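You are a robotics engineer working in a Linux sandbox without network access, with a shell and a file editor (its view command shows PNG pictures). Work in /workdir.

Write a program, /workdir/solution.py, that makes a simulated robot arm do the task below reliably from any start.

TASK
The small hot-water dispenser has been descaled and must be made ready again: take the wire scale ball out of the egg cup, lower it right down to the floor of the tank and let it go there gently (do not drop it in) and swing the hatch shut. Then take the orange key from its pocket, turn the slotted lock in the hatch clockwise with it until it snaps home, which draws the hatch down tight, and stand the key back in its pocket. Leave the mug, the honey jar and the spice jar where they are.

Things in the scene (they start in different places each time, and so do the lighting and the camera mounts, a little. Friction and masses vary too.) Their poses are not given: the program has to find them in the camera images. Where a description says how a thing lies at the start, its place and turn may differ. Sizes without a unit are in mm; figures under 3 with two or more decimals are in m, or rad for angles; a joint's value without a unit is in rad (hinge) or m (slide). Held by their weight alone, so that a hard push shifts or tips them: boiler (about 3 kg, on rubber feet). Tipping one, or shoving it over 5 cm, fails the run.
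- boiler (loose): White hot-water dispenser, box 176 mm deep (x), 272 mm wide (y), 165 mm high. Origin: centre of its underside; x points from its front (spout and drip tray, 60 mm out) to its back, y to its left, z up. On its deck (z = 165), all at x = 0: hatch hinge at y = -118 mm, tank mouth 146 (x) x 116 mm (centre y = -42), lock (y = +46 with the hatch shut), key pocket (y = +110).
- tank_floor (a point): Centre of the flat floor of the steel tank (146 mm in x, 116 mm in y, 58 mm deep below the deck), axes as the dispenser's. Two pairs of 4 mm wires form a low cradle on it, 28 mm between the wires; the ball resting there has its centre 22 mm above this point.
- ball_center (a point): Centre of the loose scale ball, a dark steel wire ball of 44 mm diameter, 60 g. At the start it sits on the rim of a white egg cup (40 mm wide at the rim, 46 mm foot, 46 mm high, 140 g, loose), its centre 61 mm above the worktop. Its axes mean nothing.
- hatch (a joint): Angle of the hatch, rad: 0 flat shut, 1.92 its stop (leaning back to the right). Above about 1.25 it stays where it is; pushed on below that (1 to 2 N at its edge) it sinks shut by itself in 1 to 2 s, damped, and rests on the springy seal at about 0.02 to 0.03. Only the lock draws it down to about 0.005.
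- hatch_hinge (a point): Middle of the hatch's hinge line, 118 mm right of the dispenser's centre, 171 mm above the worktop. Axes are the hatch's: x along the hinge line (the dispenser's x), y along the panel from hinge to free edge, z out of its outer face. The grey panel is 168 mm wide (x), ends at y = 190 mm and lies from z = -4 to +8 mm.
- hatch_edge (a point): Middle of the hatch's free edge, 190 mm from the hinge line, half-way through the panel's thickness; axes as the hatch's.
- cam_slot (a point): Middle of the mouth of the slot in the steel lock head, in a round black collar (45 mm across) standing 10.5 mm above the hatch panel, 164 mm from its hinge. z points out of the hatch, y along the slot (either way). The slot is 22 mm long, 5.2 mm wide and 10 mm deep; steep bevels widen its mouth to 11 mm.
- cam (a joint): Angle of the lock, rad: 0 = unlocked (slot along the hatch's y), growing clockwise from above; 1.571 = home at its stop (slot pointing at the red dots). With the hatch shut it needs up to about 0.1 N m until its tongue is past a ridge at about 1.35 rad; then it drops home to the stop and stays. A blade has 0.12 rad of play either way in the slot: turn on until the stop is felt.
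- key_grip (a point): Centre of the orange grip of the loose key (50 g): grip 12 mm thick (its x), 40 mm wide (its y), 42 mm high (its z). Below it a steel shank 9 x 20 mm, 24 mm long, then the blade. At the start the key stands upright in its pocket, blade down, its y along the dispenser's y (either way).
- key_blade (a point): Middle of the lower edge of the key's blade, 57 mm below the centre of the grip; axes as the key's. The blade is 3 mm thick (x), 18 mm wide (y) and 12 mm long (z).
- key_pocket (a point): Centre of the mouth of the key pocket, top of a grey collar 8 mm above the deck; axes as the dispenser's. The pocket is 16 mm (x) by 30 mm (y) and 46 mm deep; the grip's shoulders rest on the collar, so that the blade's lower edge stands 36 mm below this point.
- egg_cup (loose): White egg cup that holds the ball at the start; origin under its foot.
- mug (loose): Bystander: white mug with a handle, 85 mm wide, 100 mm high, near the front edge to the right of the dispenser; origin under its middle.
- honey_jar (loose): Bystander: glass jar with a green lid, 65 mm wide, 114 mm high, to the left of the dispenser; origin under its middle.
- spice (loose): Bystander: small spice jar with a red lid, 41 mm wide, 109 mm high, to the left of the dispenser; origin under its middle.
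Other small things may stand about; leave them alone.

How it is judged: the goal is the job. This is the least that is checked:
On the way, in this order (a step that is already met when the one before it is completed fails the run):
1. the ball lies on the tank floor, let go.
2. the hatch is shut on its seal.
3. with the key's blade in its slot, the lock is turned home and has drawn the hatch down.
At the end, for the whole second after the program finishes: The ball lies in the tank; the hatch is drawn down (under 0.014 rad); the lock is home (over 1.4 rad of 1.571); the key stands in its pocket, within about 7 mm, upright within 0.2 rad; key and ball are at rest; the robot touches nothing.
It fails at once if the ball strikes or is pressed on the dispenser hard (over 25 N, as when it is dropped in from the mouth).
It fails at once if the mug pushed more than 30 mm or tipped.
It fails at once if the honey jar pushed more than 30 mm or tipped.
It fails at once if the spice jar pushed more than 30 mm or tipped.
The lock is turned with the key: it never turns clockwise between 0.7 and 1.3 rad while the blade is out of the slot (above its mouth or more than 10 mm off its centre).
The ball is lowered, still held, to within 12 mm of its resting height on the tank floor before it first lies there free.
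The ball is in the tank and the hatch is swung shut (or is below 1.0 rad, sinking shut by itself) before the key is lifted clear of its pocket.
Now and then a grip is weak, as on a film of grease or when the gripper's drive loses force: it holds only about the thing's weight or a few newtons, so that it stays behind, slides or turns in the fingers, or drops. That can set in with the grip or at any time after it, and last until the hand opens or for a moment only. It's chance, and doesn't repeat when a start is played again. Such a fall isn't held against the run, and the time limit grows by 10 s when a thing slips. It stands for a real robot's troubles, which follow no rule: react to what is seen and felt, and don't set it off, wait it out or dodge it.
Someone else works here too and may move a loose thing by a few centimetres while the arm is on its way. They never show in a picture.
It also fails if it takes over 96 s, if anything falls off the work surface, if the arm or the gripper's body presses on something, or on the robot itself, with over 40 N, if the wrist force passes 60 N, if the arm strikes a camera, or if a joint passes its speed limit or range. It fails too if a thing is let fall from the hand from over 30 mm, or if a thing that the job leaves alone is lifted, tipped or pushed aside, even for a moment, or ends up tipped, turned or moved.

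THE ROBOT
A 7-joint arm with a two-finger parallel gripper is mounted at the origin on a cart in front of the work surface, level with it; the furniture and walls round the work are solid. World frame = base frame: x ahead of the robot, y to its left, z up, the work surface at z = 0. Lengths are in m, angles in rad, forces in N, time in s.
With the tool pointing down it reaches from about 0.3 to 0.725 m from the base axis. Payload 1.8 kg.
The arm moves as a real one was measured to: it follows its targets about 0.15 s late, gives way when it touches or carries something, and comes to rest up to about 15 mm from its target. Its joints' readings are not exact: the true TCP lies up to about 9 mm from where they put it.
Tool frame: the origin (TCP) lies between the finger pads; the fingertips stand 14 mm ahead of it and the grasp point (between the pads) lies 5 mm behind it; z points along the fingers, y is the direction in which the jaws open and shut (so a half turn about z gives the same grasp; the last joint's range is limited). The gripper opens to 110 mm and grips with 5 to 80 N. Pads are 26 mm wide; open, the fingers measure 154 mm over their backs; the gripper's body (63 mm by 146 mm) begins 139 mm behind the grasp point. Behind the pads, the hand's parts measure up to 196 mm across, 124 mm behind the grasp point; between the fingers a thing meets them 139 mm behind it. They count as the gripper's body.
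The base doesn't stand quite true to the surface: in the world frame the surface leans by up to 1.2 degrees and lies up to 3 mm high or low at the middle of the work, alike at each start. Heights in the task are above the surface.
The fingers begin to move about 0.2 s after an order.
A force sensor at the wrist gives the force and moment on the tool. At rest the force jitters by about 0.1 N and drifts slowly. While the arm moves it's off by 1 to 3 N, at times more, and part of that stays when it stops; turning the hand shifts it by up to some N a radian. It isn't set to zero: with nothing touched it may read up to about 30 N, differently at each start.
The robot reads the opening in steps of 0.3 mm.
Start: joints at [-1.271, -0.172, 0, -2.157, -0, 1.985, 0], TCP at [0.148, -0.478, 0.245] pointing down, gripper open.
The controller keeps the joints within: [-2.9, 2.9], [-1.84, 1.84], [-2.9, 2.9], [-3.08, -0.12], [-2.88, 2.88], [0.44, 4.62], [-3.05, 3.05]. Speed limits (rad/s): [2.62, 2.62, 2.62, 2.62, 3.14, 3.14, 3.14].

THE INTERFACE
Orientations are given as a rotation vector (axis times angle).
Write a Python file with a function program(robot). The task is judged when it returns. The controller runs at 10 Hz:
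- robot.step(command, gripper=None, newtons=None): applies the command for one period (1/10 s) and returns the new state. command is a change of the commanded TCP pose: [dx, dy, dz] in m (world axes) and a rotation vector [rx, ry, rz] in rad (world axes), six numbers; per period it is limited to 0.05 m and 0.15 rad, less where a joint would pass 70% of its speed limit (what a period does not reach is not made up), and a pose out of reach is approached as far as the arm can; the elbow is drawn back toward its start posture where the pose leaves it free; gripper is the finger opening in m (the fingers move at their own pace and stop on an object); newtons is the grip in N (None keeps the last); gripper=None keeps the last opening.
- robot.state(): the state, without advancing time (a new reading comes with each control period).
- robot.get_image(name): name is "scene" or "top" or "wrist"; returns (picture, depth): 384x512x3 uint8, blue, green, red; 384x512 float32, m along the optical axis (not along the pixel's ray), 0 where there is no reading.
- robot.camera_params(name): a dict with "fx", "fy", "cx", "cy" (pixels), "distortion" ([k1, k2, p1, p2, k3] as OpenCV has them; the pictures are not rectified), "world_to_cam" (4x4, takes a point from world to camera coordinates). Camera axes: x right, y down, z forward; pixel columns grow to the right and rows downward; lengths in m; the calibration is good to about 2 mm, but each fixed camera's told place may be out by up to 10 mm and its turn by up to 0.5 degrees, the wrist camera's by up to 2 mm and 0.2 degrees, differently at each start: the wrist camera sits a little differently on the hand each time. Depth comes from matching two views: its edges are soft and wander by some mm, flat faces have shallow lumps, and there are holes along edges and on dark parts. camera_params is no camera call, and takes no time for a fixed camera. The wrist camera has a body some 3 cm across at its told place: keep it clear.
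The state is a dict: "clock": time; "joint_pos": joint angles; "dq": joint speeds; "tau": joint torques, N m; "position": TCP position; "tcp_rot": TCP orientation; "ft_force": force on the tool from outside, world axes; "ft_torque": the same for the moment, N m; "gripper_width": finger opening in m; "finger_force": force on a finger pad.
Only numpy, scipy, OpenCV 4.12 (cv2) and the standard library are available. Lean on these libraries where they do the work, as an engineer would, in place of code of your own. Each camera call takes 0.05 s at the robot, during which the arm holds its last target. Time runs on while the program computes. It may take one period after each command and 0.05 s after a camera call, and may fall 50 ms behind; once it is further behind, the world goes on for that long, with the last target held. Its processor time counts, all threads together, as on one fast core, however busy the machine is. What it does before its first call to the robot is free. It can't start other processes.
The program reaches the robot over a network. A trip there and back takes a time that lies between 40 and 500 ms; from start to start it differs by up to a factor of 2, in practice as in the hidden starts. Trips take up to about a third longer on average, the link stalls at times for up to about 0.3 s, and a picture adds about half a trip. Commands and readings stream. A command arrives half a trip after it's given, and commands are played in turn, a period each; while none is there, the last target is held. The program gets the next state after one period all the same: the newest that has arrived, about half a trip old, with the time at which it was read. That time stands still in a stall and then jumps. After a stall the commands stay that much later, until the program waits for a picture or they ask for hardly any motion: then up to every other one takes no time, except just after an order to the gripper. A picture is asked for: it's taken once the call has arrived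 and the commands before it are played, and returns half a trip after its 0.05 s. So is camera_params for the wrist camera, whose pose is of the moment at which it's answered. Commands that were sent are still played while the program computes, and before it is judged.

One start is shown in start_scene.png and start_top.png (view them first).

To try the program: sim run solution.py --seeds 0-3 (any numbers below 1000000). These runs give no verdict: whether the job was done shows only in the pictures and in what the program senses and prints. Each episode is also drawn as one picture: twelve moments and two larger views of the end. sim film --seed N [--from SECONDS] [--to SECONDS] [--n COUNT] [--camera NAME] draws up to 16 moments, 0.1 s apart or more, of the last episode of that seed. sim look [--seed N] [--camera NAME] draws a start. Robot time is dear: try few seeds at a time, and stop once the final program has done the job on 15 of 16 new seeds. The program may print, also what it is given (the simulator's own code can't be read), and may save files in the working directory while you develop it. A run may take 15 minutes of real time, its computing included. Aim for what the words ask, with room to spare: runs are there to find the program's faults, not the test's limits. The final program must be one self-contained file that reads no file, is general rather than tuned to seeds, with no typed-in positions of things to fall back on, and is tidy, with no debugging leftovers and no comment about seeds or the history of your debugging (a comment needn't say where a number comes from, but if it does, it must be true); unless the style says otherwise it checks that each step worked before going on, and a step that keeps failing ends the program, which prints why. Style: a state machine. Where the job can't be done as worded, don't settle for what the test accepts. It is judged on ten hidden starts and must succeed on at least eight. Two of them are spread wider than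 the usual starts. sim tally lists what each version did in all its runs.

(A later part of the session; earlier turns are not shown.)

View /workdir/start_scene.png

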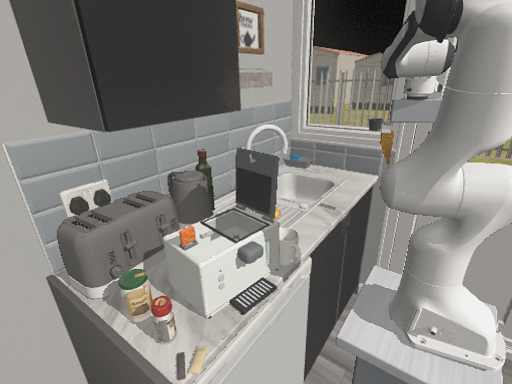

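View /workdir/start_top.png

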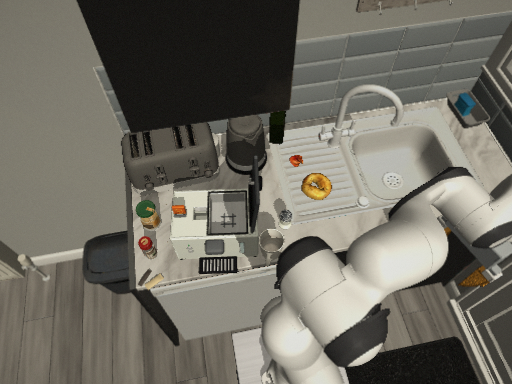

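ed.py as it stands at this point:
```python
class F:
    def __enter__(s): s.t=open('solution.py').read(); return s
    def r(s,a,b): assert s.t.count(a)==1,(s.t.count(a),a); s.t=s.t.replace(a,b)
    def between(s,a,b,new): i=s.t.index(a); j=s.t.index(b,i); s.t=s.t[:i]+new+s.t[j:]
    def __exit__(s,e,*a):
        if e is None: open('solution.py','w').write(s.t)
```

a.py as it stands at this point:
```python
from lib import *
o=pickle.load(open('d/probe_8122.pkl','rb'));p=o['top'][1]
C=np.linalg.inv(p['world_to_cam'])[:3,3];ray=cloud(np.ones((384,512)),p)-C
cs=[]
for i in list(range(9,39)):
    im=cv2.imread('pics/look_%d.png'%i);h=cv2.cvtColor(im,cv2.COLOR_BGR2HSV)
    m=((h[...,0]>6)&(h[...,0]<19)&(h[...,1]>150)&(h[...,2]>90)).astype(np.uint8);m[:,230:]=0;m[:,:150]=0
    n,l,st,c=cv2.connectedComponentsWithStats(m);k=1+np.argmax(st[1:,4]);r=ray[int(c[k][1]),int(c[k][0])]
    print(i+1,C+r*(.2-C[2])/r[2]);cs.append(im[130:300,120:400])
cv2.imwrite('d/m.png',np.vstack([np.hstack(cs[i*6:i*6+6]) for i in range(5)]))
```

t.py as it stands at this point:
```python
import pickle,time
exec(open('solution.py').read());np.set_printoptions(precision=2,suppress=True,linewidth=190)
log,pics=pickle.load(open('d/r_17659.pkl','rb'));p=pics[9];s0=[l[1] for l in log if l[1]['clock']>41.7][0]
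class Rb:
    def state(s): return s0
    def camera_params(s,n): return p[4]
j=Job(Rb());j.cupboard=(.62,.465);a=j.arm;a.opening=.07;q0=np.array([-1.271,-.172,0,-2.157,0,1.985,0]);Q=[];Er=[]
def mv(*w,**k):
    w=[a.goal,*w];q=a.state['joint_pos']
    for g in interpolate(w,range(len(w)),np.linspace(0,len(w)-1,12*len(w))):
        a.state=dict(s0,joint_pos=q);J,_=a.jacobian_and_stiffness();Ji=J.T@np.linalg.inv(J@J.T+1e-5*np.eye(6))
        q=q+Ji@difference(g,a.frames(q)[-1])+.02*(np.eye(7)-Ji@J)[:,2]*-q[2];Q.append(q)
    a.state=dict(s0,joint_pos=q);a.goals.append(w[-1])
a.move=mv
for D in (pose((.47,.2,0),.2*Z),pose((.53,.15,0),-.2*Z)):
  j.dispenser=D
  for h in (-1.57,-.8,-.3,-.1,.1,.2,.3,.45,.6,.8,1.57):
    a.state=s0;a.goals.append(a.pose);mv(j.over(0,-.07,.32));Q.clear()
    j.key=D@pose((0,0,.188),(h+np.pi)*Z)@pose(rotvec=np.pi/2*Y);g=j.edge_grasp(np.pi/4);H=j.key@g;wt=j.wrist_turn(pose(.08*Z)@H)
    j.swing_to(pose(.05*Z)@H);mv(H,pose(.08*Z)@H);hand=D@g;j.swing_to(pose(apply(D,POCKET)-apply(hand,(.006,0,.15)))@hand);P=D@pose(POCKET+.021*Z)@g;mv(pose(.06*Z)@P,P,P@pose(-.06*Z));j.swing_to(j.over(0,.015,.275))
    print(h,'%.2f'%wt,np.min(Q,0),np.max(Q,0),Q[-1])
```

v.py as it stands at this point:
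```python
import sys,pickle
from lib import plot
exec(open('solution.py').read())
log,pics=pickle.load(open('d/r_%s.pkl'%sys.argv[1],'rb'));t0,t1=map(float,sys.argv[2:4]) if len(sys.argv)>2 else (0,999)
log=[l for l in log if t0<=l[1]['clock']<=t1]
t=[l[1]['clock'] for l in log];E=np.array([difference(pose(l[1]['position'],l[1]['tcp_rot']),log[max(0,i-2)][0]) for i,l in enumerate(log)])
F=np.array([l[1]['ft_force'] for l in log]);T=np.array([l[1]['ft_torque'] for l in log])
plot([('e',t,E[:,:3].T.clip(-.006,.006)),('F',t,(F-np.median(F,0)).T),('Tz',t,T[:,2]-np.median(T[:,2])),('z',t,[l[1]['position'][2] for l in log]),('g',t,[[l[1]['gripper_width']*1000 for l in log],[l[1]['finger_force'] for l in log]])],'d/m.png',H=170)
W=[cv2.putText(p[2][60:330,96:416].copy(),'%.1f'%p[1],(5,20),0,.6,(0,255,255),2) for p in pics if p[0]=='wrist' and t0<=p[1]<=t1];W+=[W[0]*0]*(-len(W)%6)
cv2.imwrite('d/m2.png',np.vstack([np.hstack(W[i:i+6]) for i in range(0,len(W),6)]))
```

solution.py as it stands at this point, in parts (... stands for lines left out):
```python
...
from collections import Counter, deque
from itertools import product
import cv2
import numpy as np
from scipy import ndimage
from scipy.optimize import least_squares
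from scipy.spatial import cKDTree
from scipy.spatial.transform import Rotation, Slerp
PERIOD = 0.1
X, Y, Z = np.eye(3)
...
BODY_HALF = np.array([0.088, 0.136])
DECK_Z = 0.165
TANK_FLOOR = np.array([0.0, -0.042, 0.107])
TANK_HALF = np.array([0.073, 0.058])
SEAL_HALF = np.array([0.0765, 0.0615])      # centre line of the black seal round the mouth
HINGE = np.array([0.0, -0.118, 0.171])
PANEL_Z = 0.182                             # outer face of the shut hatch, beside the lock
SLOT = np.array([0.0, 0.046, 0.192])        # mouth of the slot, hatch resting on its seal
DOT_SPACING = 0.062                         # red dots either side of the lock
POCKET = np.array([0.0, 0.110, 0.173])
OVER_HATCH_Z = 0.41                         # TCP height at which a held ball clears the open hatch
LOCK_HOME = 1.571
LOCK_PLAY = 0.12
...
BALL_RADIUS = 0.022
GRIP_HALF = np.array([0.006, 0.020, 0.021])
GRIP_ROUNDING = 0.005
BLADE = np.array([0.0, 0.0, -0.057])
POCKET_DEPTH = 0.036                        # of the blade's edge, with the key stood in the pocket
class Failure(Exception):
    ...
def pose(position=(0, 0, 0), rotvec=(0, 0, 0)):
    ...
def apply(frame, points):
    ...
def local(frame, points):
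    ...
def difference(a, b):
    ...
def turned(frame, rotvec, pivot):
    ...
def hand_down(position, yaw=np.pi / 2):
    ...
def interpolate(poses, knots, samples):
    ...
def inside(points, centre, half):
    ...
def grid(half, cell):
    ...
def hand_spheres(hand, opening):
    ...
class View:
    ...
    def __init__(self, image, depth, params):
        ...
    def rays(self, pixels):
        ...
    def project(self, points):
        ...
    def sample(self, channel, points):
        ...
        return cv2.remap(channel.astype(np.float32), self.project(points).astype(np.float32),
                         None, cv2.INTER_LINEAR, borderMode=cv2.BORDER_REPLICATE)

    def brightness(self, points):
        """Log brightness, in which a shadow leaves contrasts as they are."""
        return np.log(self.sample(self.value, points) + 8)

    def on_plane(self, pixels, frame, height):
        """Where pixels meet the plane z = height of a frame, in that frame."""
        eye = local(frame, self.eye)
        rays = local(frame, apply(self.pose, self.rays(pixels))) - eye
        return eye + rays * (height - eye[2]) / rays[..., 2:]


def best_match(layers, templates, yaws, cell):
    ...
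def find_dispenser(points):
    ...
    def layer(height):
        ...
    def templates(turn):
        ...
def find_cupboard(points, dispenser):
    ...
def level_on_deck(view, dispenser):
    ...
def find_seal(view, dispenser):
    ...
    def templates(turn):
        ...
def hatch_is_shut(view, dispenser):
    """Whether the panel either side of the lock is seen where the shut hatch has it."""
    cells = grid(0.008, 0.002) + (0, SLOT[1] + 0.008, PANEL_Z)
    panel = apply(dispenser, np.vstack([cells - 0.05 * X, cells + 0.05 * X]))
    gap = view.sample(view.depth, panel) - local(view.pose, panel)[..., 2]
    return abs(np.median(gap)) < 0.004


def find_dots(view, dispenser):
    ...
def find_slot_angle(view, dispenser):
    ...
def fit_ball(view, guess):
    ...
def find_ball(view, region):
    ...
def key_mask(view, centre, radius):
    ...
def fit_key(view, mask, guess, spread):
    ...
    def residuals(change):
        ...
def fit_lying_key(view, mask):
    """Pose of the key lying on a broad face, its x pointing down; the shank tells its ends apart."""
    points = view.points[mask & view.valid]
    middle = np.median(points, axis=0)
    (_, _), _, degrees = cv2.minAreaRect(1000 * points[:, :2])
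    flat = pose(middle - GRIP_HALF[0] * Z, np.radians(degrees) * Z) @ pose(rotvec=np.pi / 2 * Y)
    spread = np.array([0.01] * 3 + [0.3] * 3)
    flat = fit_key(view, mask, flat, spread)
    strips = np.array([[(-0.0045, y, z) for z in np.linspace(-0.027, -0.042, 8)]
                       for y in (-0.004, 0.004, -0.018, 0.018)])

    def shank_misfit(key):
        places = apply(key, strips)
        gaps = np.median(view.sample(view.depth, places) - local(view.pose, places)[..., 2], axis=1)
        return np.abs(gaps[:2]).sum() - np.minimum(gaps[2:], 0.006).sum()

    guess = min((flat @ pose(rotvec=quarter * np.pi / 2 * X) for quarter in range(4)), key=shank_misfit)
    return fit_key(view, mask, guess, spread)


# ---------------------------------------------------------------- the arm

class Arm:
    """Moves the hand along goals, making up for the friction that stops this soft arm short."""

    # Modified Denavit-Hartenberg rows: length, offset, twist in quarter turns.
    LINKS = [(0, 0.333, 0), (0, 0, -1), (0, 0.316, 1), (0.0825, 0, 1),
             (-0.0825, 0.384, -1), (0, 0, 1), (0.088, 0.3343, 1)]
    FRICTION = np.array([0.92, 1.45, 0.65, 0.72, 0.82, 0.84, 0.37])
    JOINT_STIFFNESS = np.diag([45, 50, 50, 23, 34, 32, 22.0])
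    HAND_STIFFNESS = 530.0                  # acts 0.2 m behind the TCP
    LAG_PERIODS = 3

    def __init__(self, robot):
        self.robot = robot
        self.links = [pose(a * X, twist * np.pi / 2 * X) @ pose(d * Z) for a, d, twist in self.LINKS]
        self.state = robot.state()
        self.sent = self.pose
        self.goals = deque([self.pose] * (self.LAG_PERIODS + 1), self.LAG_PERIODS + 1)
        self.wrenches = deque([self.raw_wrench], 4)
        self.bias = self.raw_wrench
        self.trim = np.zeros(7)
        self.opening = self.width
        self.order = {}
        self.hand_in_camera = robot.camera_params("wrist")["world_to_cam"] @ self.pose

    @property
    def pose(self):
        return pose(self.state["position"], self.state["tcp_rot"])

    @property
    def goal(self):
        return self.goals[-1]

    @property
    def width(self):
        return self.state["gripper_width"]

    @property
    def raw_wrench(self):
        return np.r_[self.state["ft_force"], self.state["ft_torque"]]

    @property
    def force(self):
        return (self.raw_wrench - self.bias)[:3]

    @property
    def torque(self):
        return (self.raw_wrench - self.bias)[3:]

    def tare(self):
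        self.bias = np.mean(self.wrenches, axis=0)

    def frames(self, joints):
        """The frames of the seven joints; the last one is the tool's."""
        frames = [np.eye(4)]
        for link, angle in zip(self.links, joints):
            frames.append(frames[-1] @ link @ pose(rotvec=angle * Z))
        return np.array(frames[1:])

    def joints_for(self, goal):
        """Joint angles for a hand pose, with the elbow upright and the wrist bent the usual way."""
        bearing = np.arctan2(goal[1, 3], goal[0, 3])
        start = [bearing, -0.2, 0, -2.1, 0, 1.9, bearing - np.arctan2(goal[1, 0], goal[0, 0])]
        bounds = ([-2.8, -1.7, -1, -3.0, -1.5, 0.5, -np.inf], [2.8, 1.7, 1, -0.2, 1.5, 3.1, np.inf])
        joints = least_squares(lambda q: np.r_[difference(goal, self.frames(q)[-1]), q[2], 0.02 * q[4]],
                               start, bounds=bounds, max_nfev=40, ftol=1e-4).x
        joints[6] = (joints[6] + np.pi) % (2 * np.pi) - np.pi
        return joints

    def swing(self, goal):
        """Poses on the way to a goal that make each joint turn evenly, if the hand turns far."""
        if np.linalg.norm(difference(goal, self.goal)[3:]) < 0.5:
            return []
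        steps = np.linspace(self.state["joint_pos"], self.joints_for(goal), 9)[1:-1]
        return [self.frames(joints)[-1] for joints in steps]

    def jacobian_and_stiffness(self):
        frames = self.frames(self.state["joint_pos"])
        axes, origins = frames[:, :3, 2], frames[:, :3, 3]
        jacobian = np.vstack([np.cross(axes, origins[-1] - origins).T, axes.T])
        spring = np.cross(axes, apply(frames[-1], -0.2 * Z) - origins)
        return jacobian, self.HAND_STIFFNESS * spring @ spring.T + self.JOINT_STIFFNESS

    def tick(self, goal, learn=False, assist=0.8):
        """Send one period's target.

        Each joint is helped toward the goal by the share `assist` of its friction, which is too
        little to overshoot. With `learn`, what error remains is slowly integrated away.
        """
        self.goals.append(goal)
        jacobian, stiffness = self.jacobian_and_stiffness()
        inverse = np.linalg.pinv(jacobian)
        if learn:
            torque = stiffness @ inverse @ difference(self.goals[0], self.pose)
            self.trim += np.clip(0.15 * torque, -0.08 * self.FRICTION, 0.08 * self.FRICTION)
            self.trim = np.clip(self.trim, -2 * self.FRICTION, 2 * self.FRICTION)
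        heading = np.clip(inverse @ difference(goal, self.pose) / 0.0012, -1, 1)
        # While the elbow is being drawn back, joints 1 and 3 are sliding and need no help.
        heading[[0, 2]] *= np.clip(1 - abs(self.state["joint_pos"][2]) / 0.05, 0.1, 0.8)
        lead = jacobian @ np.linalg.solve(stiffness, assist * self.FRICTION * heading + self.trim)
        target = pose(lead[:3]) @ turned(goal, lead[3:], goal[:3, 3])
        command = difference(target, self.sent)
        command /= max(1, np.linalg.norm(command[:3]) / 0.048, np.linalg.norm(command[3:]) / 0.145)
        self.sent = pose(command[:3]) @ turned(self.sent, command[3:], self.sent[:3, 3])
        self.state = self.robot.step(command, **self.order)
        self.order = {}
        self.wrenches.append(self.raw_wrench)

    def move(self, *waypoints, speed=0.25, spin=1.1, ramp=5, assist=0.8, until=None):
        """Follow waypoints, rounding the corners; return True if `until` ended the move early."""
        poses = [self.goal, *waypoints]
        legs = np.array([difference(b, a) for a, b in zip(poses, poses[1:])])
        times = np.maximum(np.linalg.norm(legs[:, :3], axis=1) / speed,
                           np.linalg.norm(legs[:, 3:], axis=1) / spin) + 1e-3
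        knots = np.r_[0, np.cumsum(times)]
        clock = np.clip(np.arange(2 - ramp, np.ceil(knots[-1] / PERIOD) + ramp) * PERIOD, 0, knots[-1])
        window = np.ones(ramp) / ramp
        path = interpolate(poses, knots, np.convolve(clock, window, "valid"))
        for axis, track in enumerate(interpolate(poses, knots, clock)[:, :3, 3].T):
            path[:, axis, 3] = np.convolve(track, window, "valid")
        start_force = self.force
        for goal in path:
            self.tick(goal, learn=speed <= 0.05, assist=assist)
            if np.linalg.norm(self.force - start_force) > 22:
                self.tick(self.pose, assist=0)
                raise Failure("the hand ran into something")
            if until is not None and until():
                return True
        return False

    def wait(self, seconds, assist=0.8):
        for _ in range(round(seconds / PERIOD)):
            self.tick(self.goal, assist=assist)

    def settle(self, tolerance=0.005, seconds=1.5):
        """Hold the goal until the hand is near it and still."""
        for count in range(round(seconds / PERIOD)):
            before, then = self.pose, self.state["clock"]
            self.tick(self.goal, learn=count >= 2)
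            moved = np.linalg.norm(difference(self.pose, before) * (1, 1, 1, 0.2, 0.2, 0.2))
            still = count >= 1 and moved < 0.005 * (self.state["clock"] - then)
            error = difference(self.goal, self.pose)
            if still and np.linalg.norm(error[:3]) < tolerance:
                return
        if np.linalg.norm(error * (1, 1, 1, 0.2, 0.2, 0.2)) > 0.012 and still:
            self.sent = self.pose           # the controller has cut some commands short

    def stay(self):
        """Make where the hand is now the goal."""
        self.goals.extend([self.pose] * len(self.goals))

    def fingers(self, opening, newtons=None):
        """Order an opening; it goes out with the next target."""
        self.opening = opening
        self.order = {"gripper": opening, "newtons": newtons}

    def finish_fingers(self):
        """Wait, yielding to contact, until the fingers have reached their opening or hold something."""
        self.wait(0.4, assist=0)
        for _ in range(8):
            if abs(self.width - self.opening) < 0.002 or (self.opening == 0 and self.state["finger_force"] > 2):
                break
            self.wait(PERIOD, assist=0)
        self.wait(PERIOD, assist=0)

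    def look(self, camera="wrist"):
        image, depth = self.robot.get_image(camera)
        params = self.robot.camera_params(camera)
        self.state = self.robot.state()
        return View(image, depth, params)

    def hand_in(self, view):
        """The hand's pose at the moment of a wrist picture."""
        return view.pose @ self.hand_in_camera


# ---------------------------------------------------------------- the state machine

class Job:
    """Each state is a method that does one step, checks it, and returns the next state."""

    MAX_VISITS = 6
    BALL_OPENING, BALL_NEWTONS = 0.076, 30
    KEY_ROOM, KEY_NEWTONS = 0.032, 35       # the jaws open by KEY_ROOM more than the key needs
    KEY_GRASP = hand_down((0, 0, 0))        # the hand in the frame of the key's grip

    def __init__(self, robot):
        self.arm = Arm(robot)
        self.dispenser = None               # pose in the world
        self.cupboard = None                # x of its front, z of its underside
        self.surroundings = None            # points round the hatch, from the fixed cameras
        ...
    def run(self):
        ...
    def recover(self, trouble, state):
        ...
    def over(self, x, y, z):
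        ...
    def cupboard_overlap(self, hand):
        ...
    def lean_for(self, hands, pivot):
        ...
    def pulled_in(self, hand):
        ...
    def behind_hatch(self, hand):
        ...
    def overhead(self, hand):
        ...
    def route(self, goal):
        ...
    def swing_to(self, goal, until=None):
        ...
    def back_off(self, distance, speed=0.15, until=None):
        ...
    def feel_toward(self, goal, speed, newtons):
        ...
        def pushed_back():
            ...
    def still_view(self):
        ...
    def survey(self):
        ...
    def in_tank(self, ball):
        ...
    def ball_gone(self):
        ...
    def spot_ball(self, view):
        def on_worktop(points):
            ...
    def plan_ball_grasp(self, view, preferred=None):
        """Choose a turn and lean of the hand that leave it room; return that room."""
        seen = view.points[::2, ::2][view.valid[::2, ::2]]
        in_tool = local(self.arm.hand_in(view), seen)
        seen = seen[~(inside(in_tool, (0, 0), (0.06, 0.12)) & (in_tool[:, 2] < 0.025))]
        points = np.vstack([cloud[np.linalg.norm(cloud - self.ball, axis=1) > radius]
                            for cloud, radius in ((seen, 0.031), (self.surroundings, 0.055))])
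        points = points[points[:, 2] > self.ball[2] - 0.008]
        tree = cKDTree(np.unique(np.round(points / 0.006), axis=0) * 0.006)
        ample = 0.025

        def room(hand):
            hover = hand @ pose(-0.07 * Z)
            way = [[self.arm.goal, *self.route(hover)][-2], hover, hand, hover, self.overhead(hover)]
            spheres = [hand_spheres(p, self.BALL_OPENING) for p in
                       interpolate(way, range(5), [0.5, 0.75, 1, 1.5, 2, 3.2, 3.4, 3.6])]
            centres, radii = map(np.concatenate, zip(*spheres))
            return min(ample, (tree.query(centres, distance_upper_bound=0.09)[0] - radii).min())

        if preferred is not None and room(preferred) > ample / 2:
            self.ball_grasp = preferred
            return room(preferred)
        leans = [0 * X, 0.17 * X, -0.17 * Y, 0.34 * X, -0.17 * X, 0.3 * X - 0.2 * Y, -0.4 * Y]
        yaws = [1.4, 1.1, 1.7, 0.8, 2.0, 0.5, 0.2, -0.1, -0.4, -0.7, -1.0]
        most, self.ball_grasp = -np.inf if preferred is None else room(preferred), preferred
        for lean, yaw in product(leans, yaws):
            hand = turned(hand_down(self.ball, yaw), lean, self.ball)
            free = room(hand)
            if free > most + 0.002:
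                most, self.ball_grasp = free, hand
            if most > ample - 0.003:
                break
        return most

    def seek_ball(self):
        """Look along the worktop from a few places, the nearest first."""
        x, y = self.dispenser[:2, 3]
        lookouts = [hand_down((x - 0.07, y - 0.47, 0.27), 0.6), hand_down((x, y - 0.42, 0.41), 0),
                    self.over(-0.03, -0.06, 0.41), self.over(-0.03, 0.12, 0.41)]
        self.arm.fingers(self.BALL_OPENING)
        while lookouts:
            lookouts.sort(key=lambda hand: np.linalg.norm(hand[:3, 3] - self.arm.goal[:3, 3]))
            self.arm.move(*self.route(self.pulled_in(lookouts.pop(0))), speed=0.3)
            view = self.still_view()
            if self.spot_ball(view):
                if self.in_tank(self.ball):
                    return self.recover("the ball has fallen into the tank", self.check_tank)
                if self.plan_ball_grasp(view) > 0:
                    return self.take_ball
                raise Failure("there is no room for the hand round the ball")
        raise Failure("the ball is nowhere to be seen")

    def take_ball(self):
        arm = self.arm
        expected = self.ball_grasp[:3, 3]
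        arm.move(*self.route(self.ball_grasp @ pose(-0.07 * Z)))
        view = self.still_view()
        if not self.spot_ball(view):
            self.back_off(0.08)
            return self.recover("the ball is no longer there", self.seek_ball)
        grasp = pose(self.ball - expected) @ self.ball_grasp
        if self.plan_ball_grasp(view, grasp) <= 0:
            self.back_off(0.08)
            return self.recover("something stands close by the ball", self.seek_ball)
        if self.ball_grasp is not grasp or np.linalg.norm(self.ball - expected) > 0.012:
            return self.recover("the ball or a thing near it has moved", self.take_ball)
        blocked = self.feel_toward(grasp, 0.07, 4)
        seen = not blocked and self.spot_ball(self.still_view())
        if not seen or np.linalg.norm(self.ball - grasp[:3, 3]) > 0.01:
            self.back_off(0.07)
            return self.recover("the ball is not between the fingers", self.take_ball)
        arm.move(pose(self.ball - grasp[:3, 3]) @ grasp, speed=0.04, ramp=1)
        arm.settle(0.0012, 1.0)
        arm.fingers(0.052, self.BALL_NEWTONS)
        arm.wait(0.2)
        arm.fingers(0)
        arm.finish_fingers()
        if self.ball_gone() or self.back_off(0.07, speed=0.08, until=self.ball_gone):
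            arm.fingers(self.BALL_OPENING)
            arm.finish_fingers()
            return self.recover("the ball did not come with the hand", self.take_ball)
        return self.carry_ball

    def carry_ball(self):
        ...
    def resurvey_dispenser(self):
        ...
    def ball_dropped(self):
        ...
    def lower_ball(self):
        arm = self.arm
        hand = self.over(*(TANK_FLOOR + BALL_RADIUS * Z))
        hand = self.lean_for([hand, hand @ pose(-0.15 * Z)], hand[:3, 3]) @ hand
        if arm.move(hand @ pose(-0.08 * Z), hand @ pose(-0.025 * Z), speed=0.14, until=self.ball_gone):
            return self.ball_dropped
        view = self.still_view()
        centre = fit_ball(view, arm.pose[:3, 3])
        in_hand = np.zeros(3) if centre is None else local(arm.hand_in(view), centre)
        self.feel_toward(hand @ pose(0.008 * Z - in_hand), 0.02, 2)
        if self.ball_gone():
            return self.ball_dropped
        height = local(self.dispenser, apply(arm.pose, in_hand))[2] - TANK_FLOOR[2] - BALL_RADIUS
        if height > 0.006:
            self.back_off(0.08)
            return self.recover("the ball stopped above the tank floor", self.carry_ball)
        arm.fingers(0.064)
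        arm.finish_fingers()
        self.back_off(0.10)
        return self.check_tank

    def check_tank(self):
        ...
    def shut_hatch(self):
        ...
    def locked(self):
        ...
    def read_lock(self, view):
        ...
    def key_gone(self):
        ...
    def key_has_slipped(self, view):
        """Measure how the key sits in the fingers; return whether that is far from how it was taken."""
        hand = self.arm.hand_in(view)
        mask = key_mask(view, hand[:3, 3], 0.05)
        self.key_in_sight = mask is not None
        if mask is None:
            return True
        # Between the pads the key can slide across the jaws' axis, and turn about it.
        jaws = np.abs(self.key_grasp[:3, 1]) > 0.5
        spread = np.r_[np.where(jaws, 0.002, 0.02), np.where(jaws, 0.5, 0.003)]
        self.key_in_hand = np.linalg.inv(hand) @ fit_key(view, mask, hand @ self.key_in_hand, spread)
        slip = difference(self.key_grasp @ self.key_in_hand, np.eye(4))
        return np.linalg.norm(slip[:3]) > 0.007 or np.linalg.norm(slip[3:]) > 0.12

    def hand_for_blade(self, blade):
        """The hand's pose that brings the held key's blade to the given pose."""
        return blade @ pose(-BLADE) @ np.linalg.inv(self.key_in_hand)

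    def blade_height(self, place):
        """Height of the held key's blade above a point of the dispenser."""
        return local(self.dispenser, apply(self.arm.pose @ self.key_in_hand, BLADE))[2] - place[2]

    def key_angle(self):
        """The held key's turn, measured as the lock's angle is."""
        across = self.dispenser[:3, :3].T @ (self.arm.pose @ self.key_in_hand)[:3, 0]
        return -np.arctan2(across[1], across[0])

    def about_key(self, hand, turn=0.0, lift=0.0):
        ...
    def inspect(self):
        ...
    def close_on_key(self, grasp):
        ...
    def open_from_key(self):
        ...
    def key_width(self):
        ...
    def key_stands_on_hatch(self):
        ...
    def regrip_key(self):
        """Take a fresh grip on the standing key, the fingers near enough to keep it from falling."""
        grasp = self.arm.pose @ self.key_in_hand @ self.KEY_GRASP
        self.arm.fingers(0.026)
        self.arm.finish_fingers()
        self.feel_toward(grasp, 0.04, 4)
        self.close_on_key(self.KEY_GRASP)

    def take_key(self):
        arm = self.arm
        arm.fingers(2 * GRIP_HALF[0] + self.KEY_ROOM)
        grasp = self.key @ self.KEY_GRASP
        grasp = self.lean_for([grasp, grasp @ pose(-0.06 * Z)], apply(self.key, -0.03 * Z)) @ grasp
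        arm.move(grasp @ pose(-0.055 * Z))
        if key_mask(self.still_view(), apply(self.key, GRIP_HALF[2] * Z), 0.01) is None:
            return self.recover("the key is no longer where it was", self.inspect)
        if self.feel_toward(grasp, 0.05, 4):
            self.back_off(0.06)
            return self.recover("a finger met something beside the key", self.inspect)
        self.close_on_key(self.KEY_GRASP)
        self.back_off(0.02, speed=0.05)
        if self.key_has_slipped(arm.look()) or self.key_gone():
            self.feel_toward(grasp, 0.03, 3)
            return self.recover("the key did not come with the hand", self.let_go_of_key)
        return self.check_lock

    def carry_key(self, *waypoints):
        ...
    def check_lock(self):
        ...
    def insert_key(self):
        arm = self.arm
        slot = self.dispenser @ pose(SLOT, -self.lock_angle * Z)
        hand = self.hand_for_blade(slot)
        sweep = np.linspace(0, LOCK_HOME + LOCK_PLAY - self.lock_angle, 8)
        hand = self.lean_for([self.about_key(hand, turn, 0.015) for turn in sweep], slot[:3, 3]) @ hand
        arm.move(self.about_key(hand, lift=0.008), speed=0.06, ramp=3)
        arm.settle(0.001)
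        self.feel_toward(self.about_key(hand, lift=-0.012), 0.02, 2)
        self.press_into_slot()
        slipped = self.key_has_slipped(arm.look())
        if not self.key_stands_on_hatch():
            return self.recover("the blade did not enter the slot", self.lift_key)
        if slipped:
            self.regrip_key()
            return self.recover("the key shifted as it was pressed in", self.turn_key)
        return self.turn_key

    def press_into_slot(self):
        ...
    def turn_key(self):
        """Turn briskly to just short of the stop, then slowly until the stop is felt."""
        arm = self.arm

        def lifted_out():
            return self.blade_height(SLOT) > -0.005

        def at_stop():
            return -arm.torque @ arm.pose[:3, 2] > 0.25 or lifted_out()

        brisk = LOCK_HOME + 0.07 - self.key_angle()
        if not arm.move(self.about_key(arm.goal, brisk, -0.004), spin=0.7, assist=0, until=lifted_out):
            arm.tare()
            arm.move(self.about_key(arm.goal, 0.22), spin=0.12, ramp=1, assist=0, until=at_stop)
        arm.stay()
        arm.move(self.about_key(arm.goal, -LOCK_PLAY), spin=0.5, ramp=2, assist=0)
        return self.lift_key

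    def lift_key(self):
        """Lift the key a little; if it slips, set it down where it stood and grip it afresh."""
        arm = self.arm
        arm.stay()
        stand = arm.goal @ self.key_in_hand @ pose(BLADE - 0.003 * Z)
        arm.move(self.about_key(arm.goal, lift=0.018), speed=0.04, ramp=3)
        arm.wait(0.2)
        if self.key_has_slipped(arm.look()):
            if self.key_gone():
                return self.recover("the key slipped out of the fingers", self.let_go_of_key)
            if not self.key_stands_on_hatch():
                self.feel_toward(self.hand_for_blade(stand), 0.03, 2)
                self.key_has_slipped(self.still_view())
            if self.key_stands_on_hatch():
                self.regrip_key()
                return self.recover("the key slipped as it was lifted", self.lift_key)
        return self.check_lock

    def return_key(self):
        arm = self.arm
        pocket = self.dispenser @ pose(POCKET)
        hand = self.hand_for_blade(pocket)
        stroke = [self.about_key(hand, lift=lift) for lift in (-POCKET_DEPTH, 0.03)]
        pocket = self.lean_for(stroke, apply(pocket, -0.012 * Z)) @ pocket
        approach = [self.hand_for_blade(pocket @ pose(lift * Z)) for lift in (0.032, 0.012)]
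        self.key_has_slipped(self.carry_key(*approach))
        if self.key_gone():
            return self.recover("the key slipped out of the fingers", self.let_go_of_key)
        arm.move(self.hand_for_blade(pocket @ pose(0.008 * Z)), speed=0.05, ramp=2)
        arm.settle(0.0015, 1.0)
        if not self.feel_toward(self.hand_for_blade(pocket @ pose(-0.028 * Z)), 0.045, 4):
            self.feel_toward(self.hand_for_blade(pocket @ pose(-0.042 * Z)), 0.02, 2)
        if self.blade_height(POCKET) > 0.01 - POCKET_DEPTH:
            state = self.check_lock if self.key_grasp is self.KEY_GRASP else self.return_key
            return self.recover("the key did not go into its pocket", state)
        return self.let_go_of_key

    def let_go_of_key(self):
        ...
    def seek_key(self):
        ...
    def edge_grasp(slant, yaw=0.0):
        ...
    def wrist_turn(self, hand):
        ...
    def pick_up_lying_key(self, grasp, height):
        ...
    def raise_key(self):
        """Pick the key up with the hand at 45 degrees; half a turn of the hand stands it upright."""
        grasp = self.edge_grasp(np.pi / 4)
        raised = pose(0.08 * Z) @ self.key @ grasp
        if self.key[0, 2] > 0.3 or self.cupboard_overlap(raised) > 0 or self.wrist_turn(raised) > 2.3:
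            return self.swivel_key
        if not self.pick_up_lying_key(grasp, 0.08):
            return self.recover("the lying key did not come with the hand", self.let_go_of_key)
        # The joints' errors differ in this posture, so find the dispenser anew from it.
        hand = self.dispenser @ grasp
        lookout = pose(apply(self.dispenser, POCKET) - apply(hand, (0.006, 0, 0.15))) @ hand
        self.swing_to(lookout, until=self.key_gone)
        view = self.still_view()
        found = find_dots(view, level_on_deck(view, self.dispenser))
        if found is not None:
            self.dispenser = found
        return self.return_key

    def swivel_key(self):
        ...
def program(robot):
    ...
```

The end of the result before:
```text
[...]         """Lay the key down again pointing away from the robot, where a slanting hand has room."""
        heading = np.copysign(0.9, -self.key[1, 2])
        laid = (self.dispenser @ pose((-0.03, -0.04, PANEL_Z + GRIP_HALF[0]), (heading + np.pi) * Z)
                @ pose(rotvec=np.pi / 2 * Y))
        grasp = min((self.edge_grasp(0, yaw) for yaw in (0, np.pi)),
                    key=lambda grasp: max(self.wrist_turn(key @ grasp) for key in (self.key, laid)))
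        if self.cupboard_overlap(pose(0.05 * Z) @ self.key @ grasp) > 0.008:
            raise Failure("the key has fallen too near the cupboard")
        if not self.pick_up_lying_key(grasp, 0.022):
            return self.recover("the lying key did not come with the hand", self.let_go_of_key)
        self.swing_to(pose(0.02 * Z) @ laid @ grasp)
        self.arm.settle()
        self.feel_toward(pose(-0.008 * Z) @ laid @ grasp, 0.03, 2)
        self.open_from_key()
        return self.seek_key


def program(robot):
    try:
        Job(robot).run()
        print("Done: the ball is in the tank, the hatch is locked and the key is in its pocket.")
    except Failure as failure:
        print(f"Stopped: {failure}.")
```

```bash
cd /workdir; python3 - <<'E'
from ed import F
with F() as f:
    f.between("    def blade_height","    def key_angle",'''    def blade_position(self):
        return apply(self.arm.pose @ self.key_in_hand, BLADE)

    def blade_height(self, place):
        """Height of the held key's blade above a point of the dispenser."""
        return local(self.dispenser, self.blade_position())[2] - place[2]

''')
    f.r("        grasp = self.arm.pose @ self.key_in_hand @ self.KEY_GRASP\n",'''        hand = self.arm.pose
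        grasp = pose(self.blade_position() - apply(hand, local(self.KEY_GRASP, BLADE))) @ hand
''')
    f.r("stand = arm.goal @ self.key_in_hand @ pose(BLADE - 0.003 * Z)","stand = self.blade_position()")
    f.r("self.feel_toward(self.hand_for_blade(stand), 0.03, 2)","drop = stand - 0.003 * Z - self.blade_position()\n                self.feel_toward(pose(drop) @ arm.pose, 0.03, 2)")
    f.r("        if self.blade_height(POCKET) > 0.01 - POCKET_DEPTH:","        self.key_has_slipped(arm.look())\n        if self.blade_height(POCKET) > 0.01 - POCKET_DEPTH and not self.key_gone():")
    f.between('''        """Look along the worktop from''',"            view = self.still_view()",'''        """Look along the worktop from a few places, those on this side of the hatch first."""
        x, y = self.dispenser[:2, 3]
        beside = [hand_down((x - 0.07, y - 0.47, 0.27), 0.6), hand_down((x, y - 0.42, 0.41), 0),
                  hand_down((x - 0.12, y - 0.58, 0.30), 0)]
        above = [self.over(-0.03, -0.06, OVER_HATCH_Z), self.over(-0.03, 0.12, OVER_HATCH_Z)]
        self.arm.fingers(self.BALL_OPENING)
        for lookout in beside + above if self.behind_hatch(self.arm.goal) else above + beside:
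            self.arm.move(*self.route(self.pulled_in(lookout)), speed=0.3)
''')
    f.r('''        self.links = [pose(a * X, twist * np.pi / 2 * X) @ pose(d * Z) for a, d, twist in self.LINKS]''','''        self.links = [pose(length * X, twist * np.pi / 2 * X) @ pose(offset * Z)
                      for length, offset, twist in self.LINKS]''')
    f.r('''    guess = min((flat @ pose(rotvec=quarter * np.pi / 2 * X) for quarter in range(4)), key=shank_misfit)
    return fit_key(view, mask, guess, spread)''','''    guesses = [flat @ pose(rotvec=quarter * np.pi / 2 * X) for quarter in range(4)]
    return fit_key(view, mask, min(guesses, key=shank_misfit), spread)''')
    f.r("        gaps = np.median(view.sample(view.depth, places) - local(view.pose, places)[..., 2], axis=1)","        gaps = np.median(view.depth_beyond(apply(key, strips)), axis=1)")
    f.r("        places = apply(key, strips)\n","")
    f.r('''    gap = view.sample(view.depth, panel) - local(view.pose, panel)[..., 2]
    return abs(np.median(gap)) < 0.004''','''    return abs(np.median(view.depth_beyond(panel))) < 0.004''')
    f.r("    def on_plane(",'''    def depth_beyond(self, points):
        """How far behind world points the surface seen in their direction lies."""
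        return self.sample(self.depth, points) - local(self.pose, points)[..., 2]

    def on_plane(''')
    f.r("(_, _), _, degrees","_, _, degrees")
    f.r('''        joints = least_squares(lambda q: np.r_[difference(goal, self.frames(q)[-1]), q[2], 0.02 * q[4]],
                               start, bounds=bounds, max_nfev=40, ftol=1e-4).x''','''
        def residuals(joints):
            return np.r_[difference(goal, self.frames(joints)[-1]), joints[2], 0.02 * joints[4]]

        joints = least_squares(residuals, start, bounds=bounds, max_nfev=40, ftol=1e-4).x''')
    f.r("        clock = np.clip(np.arange(2 - ramp, np.ceil(knots[-1] / PERIOD) + ramp) * PERIOD, 0, knots[-1])","        periods = np.arange(2 - ramp, np.ceil(knots[-1] / PERIOD) + ramp)\n        clock = np.clip(periods * PERIOD, 0, knots[-1])")
    f.r("until the fingers have reached their opening or hold something","until the fingers have arrived or hold something")
    f.r('''            if abs(self.width - self.opening) < 0.002 or (self.opening == 0 and self.state["finger_force"] > 2):''','''            holding = self.opening == 0 and self.state["finger_force"] > 2
            if holding or abs(self.width - self.opening) < 0.002:''')
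    f.r("            way = [[self.arm.goal, *self.route(hover)][-2], hover,","            before = [self.arm.goal, *self.route(hover)][-2]\n            way = [before, hover,")
    f.r("        most, self.ball_grasp = -np.inf if preferred is None else room(preferred), preferred\n","")
    f.r('''        if preferred is not None and room(preferred) > ample / 2:
            self.ball_grasp = preferred
            return room(preferred)
''','''        self.ball_grasp = preferred
        most = -np.inf if preferred is None else room(preferred)
        if most > ample / 2:
            return most
''')
    f.r("        if arm.move(hand @ pose(-0.08 * Z), hand @ pose(-0.025 * Z), speed","        approach = [hand @ pose(-lift * Z) for lift in (0.08, 0.025)]\n        if arm.move(*approach, speed")
    f.r("return whether that is far from how it was taken","return whether it has shifted much")
    f.r('''        sweep = np.linspace(0, LOCK_HOME + LOCK_PLAY - self.lock_angle, 8)
        hand = self.lean_for([self.about_key(hand, turn, 0.015) for turn in sweep], slot[:3, 3]) @ hand''','''        sweep = [self.about_key(hand, turn, 0.015)
                 for turn in np.linspace(0, LOCK_HOME + LOCK_PLAY - self.lock_angle, 8)]
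        hand = self.lean_for(sweep, slot[:3, 3]) @ hand''')
    f.r('''        brisk = LOCK_HOME + 0.07 - self.key_angle()
        if not arm.move(self.about_key(arm.goal, brisk, -0.004), spin''','''        # The key sinks with the hatch as the lock draws that down.
        nearly = self.about_key(arm.goal, LOCK_HOME + 0.07 - self.key_angle(), -0.004)
        if not arm.move(nearly, spin''')
    f.r("Pick the key up with the hand at 45 degrees; half a turn of the hand stands it upright.","Pick the key up with the hand at 45 degrees, then swing it upright.")
    f.r("        if self.key[0, 2] > 0.3 or self.cupboard_overlap(raised) > 0 or self.wrist_turn(raised) > 2.3:","        points_at_robot = self.key[0, 2] > 0.3\n        if points_at_robot or self.cupboard_overlap(raised) > 0 or self.wrist_turn(raised) > 2.3:")
    f.r("        self.key_in_hand = np.linalg.inv(hand) @ fit_key(view, mask, hand @ self.key_in_hand, spread)","        key = fit_key(view, mask, hand @ self.key_in_hand, spread)\n        self.key_in_hand = np.linalg.inv(hand) @ key")
    f.r('''checks it, and returns the next state."""''','''checks it, and returns the next state.

    When all goes well the states are: survey, seek_ball, take_ball, carry_ball, lower_ball,
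    check_tank, shut_hatch, inspect, take_key, check_lock, insert_key, turn_key, lift_key,
    check_lock, return_key, let_go_of_key, inspect. A failed check leads back to an earlier state,
    or to ball_dropped, seek_key, swivel_key or raise_key. A state entered too often ends the job.
    """''')
E
awk 'length>100{print FNR": "length}' solution.py; cat > t.py <<'E'
import pickle,glob
exec(open('solution.py').read())
for f in ('10213','14951','3727','21670','8122'):
    P=[p for p in pickle.load(open('d/r_%s.pkl'%f,'rb'))[1] if p[0]=='wrist'];o=[]
    for p in ([p for p in P if p[1]>26.5][1],P[-1]):
        v=View(*p[2:5]);D=find_dots(v,level_on_deck(v,p[5]));Q=local(D,v.points[v.valid]);m=inside(Q,SLOT,(.075,.012))&(abs(Q[:,0])>.032)&(Q[:,2]<.2);o.append(round((np.median(Q[m,2])-.179)/.164,4))
    print(f,o)
E
python3 t.py; sim run solution.py --seeds 100-107 > d/f1.txt; grep -vE '^ +[0-9.]+ s  |printed' d/f1.txt
```

```text
399: 101
998: 101
10213 [np.float64(0.0212), np.float64(0.0068)]
14951 [np.float64(0.0207), np.float64(0.0061)]
3727 [np.float64(0.021), np.float64(0.007)]
21670 [np.float64(0.0219), np.float64(0.0073)]
8122 [np.float64(0.0186), np.float64(0.0048)]
seed 100: ran (63.61 s, 0.7 s of it while the program computed)
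  peaks (forces smoothed over 0.04 s; joint_speed as a share of its limit): {'wrist_N': 5.98, 'joint_speed': 0.39}
             the key shifted as it was pressed in
    Done: the ball is in the tank, the hatch is locked and the key is in its pocket.
seed 101: ran (57.64 s, 0.6 s of it while the program computed)
  peaks (forces smoothed over 0.04 s; joint_speed as a share of its limit): {'wrist_N': 5.06, 'joint_speed': 0.38}
    Done: the ball is in the tank, the hatch is locked and the key is in its pocket.
seed 102: ran (61.64 s, 0.67 s of it while the program computed)
  peaks (forces smoothed over 0.04 s; joint_speed as a share of its limit): {'wrist_N': 6.09, 'joint_speed': 0.38}
    Done: the ball is in the tank, the hatch is locked and the key is in its pocket.
seed 103: ran (58.42 s, 0.57 s of it while the program computed)
  peaks (forces smoothed over 0.04 s; joint_speed as a share of its limit): {'wrist_N': 5.85, 'joint_speed': 0.37}
    Done: the ball is in the tank, the hatch is locked and the key is in its pocket.
seed 104: ran (60.37 s, 0.59 s of it while the program computed)
  peaks (forces smoothed over 0.04 s; joint_speed as a share of its limit): {'wrist_N': 6.36, 'joint_speed': 0.36}
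    Done: the ball is in the tank, the hatch is locked and the key is in its pocket.
seed 105: ran (61.0 s, 0.8 s of it while the program computed)
  peaks (forces smoothed over 0.04 s; joint_speed as a share of its limit): {'wrist_N': 5.8, 'joint_speed': 0.37}
             the key shifted as it was pressed in
    Done: the ball is in the tank, the hatch is locked and the key is in its pocket.
seed 106: ran (56.34 s, 0.52 s of it while the program computed)
  peaks (forces smoothed over 0.04 s; joint_speed as a share of its limit): {'wrist_N': 5.23, 'joint_speed': 0.37}
    Done: the ball is in the tank, the hatch is locked and the key is in its pocket.
seed 107: ran (91.66 s, 0.57 s of it while the program computed)
  peaks (forces smoothed over 0.04 s; joint_speed as a share of its limit): {'wrist_N': 16.36, 'joint_speed': 0.37}
             the key does not stand true in its pocket
             the key did not come with the hand
             the key does not stand true in its pocket
             the key is no longer where it was
             the key does not stand true in its pocket
             the key did not come with the hand
             the key does not stand true in its pocket
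             the key does not stand true in its pocket
             the key is no longer where it was
             the key does not stand true in its pocket
             the key is no longer where it was
    Stopped: inspect keeps failing: the key is no longer where it was.
seed 100 drawn, picture: /workdir/pics/film_37_100.png
seed 101 drawn, picture: /workdir/pics/film_37_101.png
seed 102 drawn, picture: /workdir/pics/film_37_102.png
seed 103 drawn, picture: /workdir/pics/film_37_103.png
seed 104 drawn, picture: /workdir/pics/film_37_104.png
seed 105 drawn, picture: /workdir/pics/film_37_105.png
seed 106 drawn, picture: /workdir/pics/film_37_106.png
seed 107 drawn, picture: /workdir/pics/film_37_107.png
8 run
```

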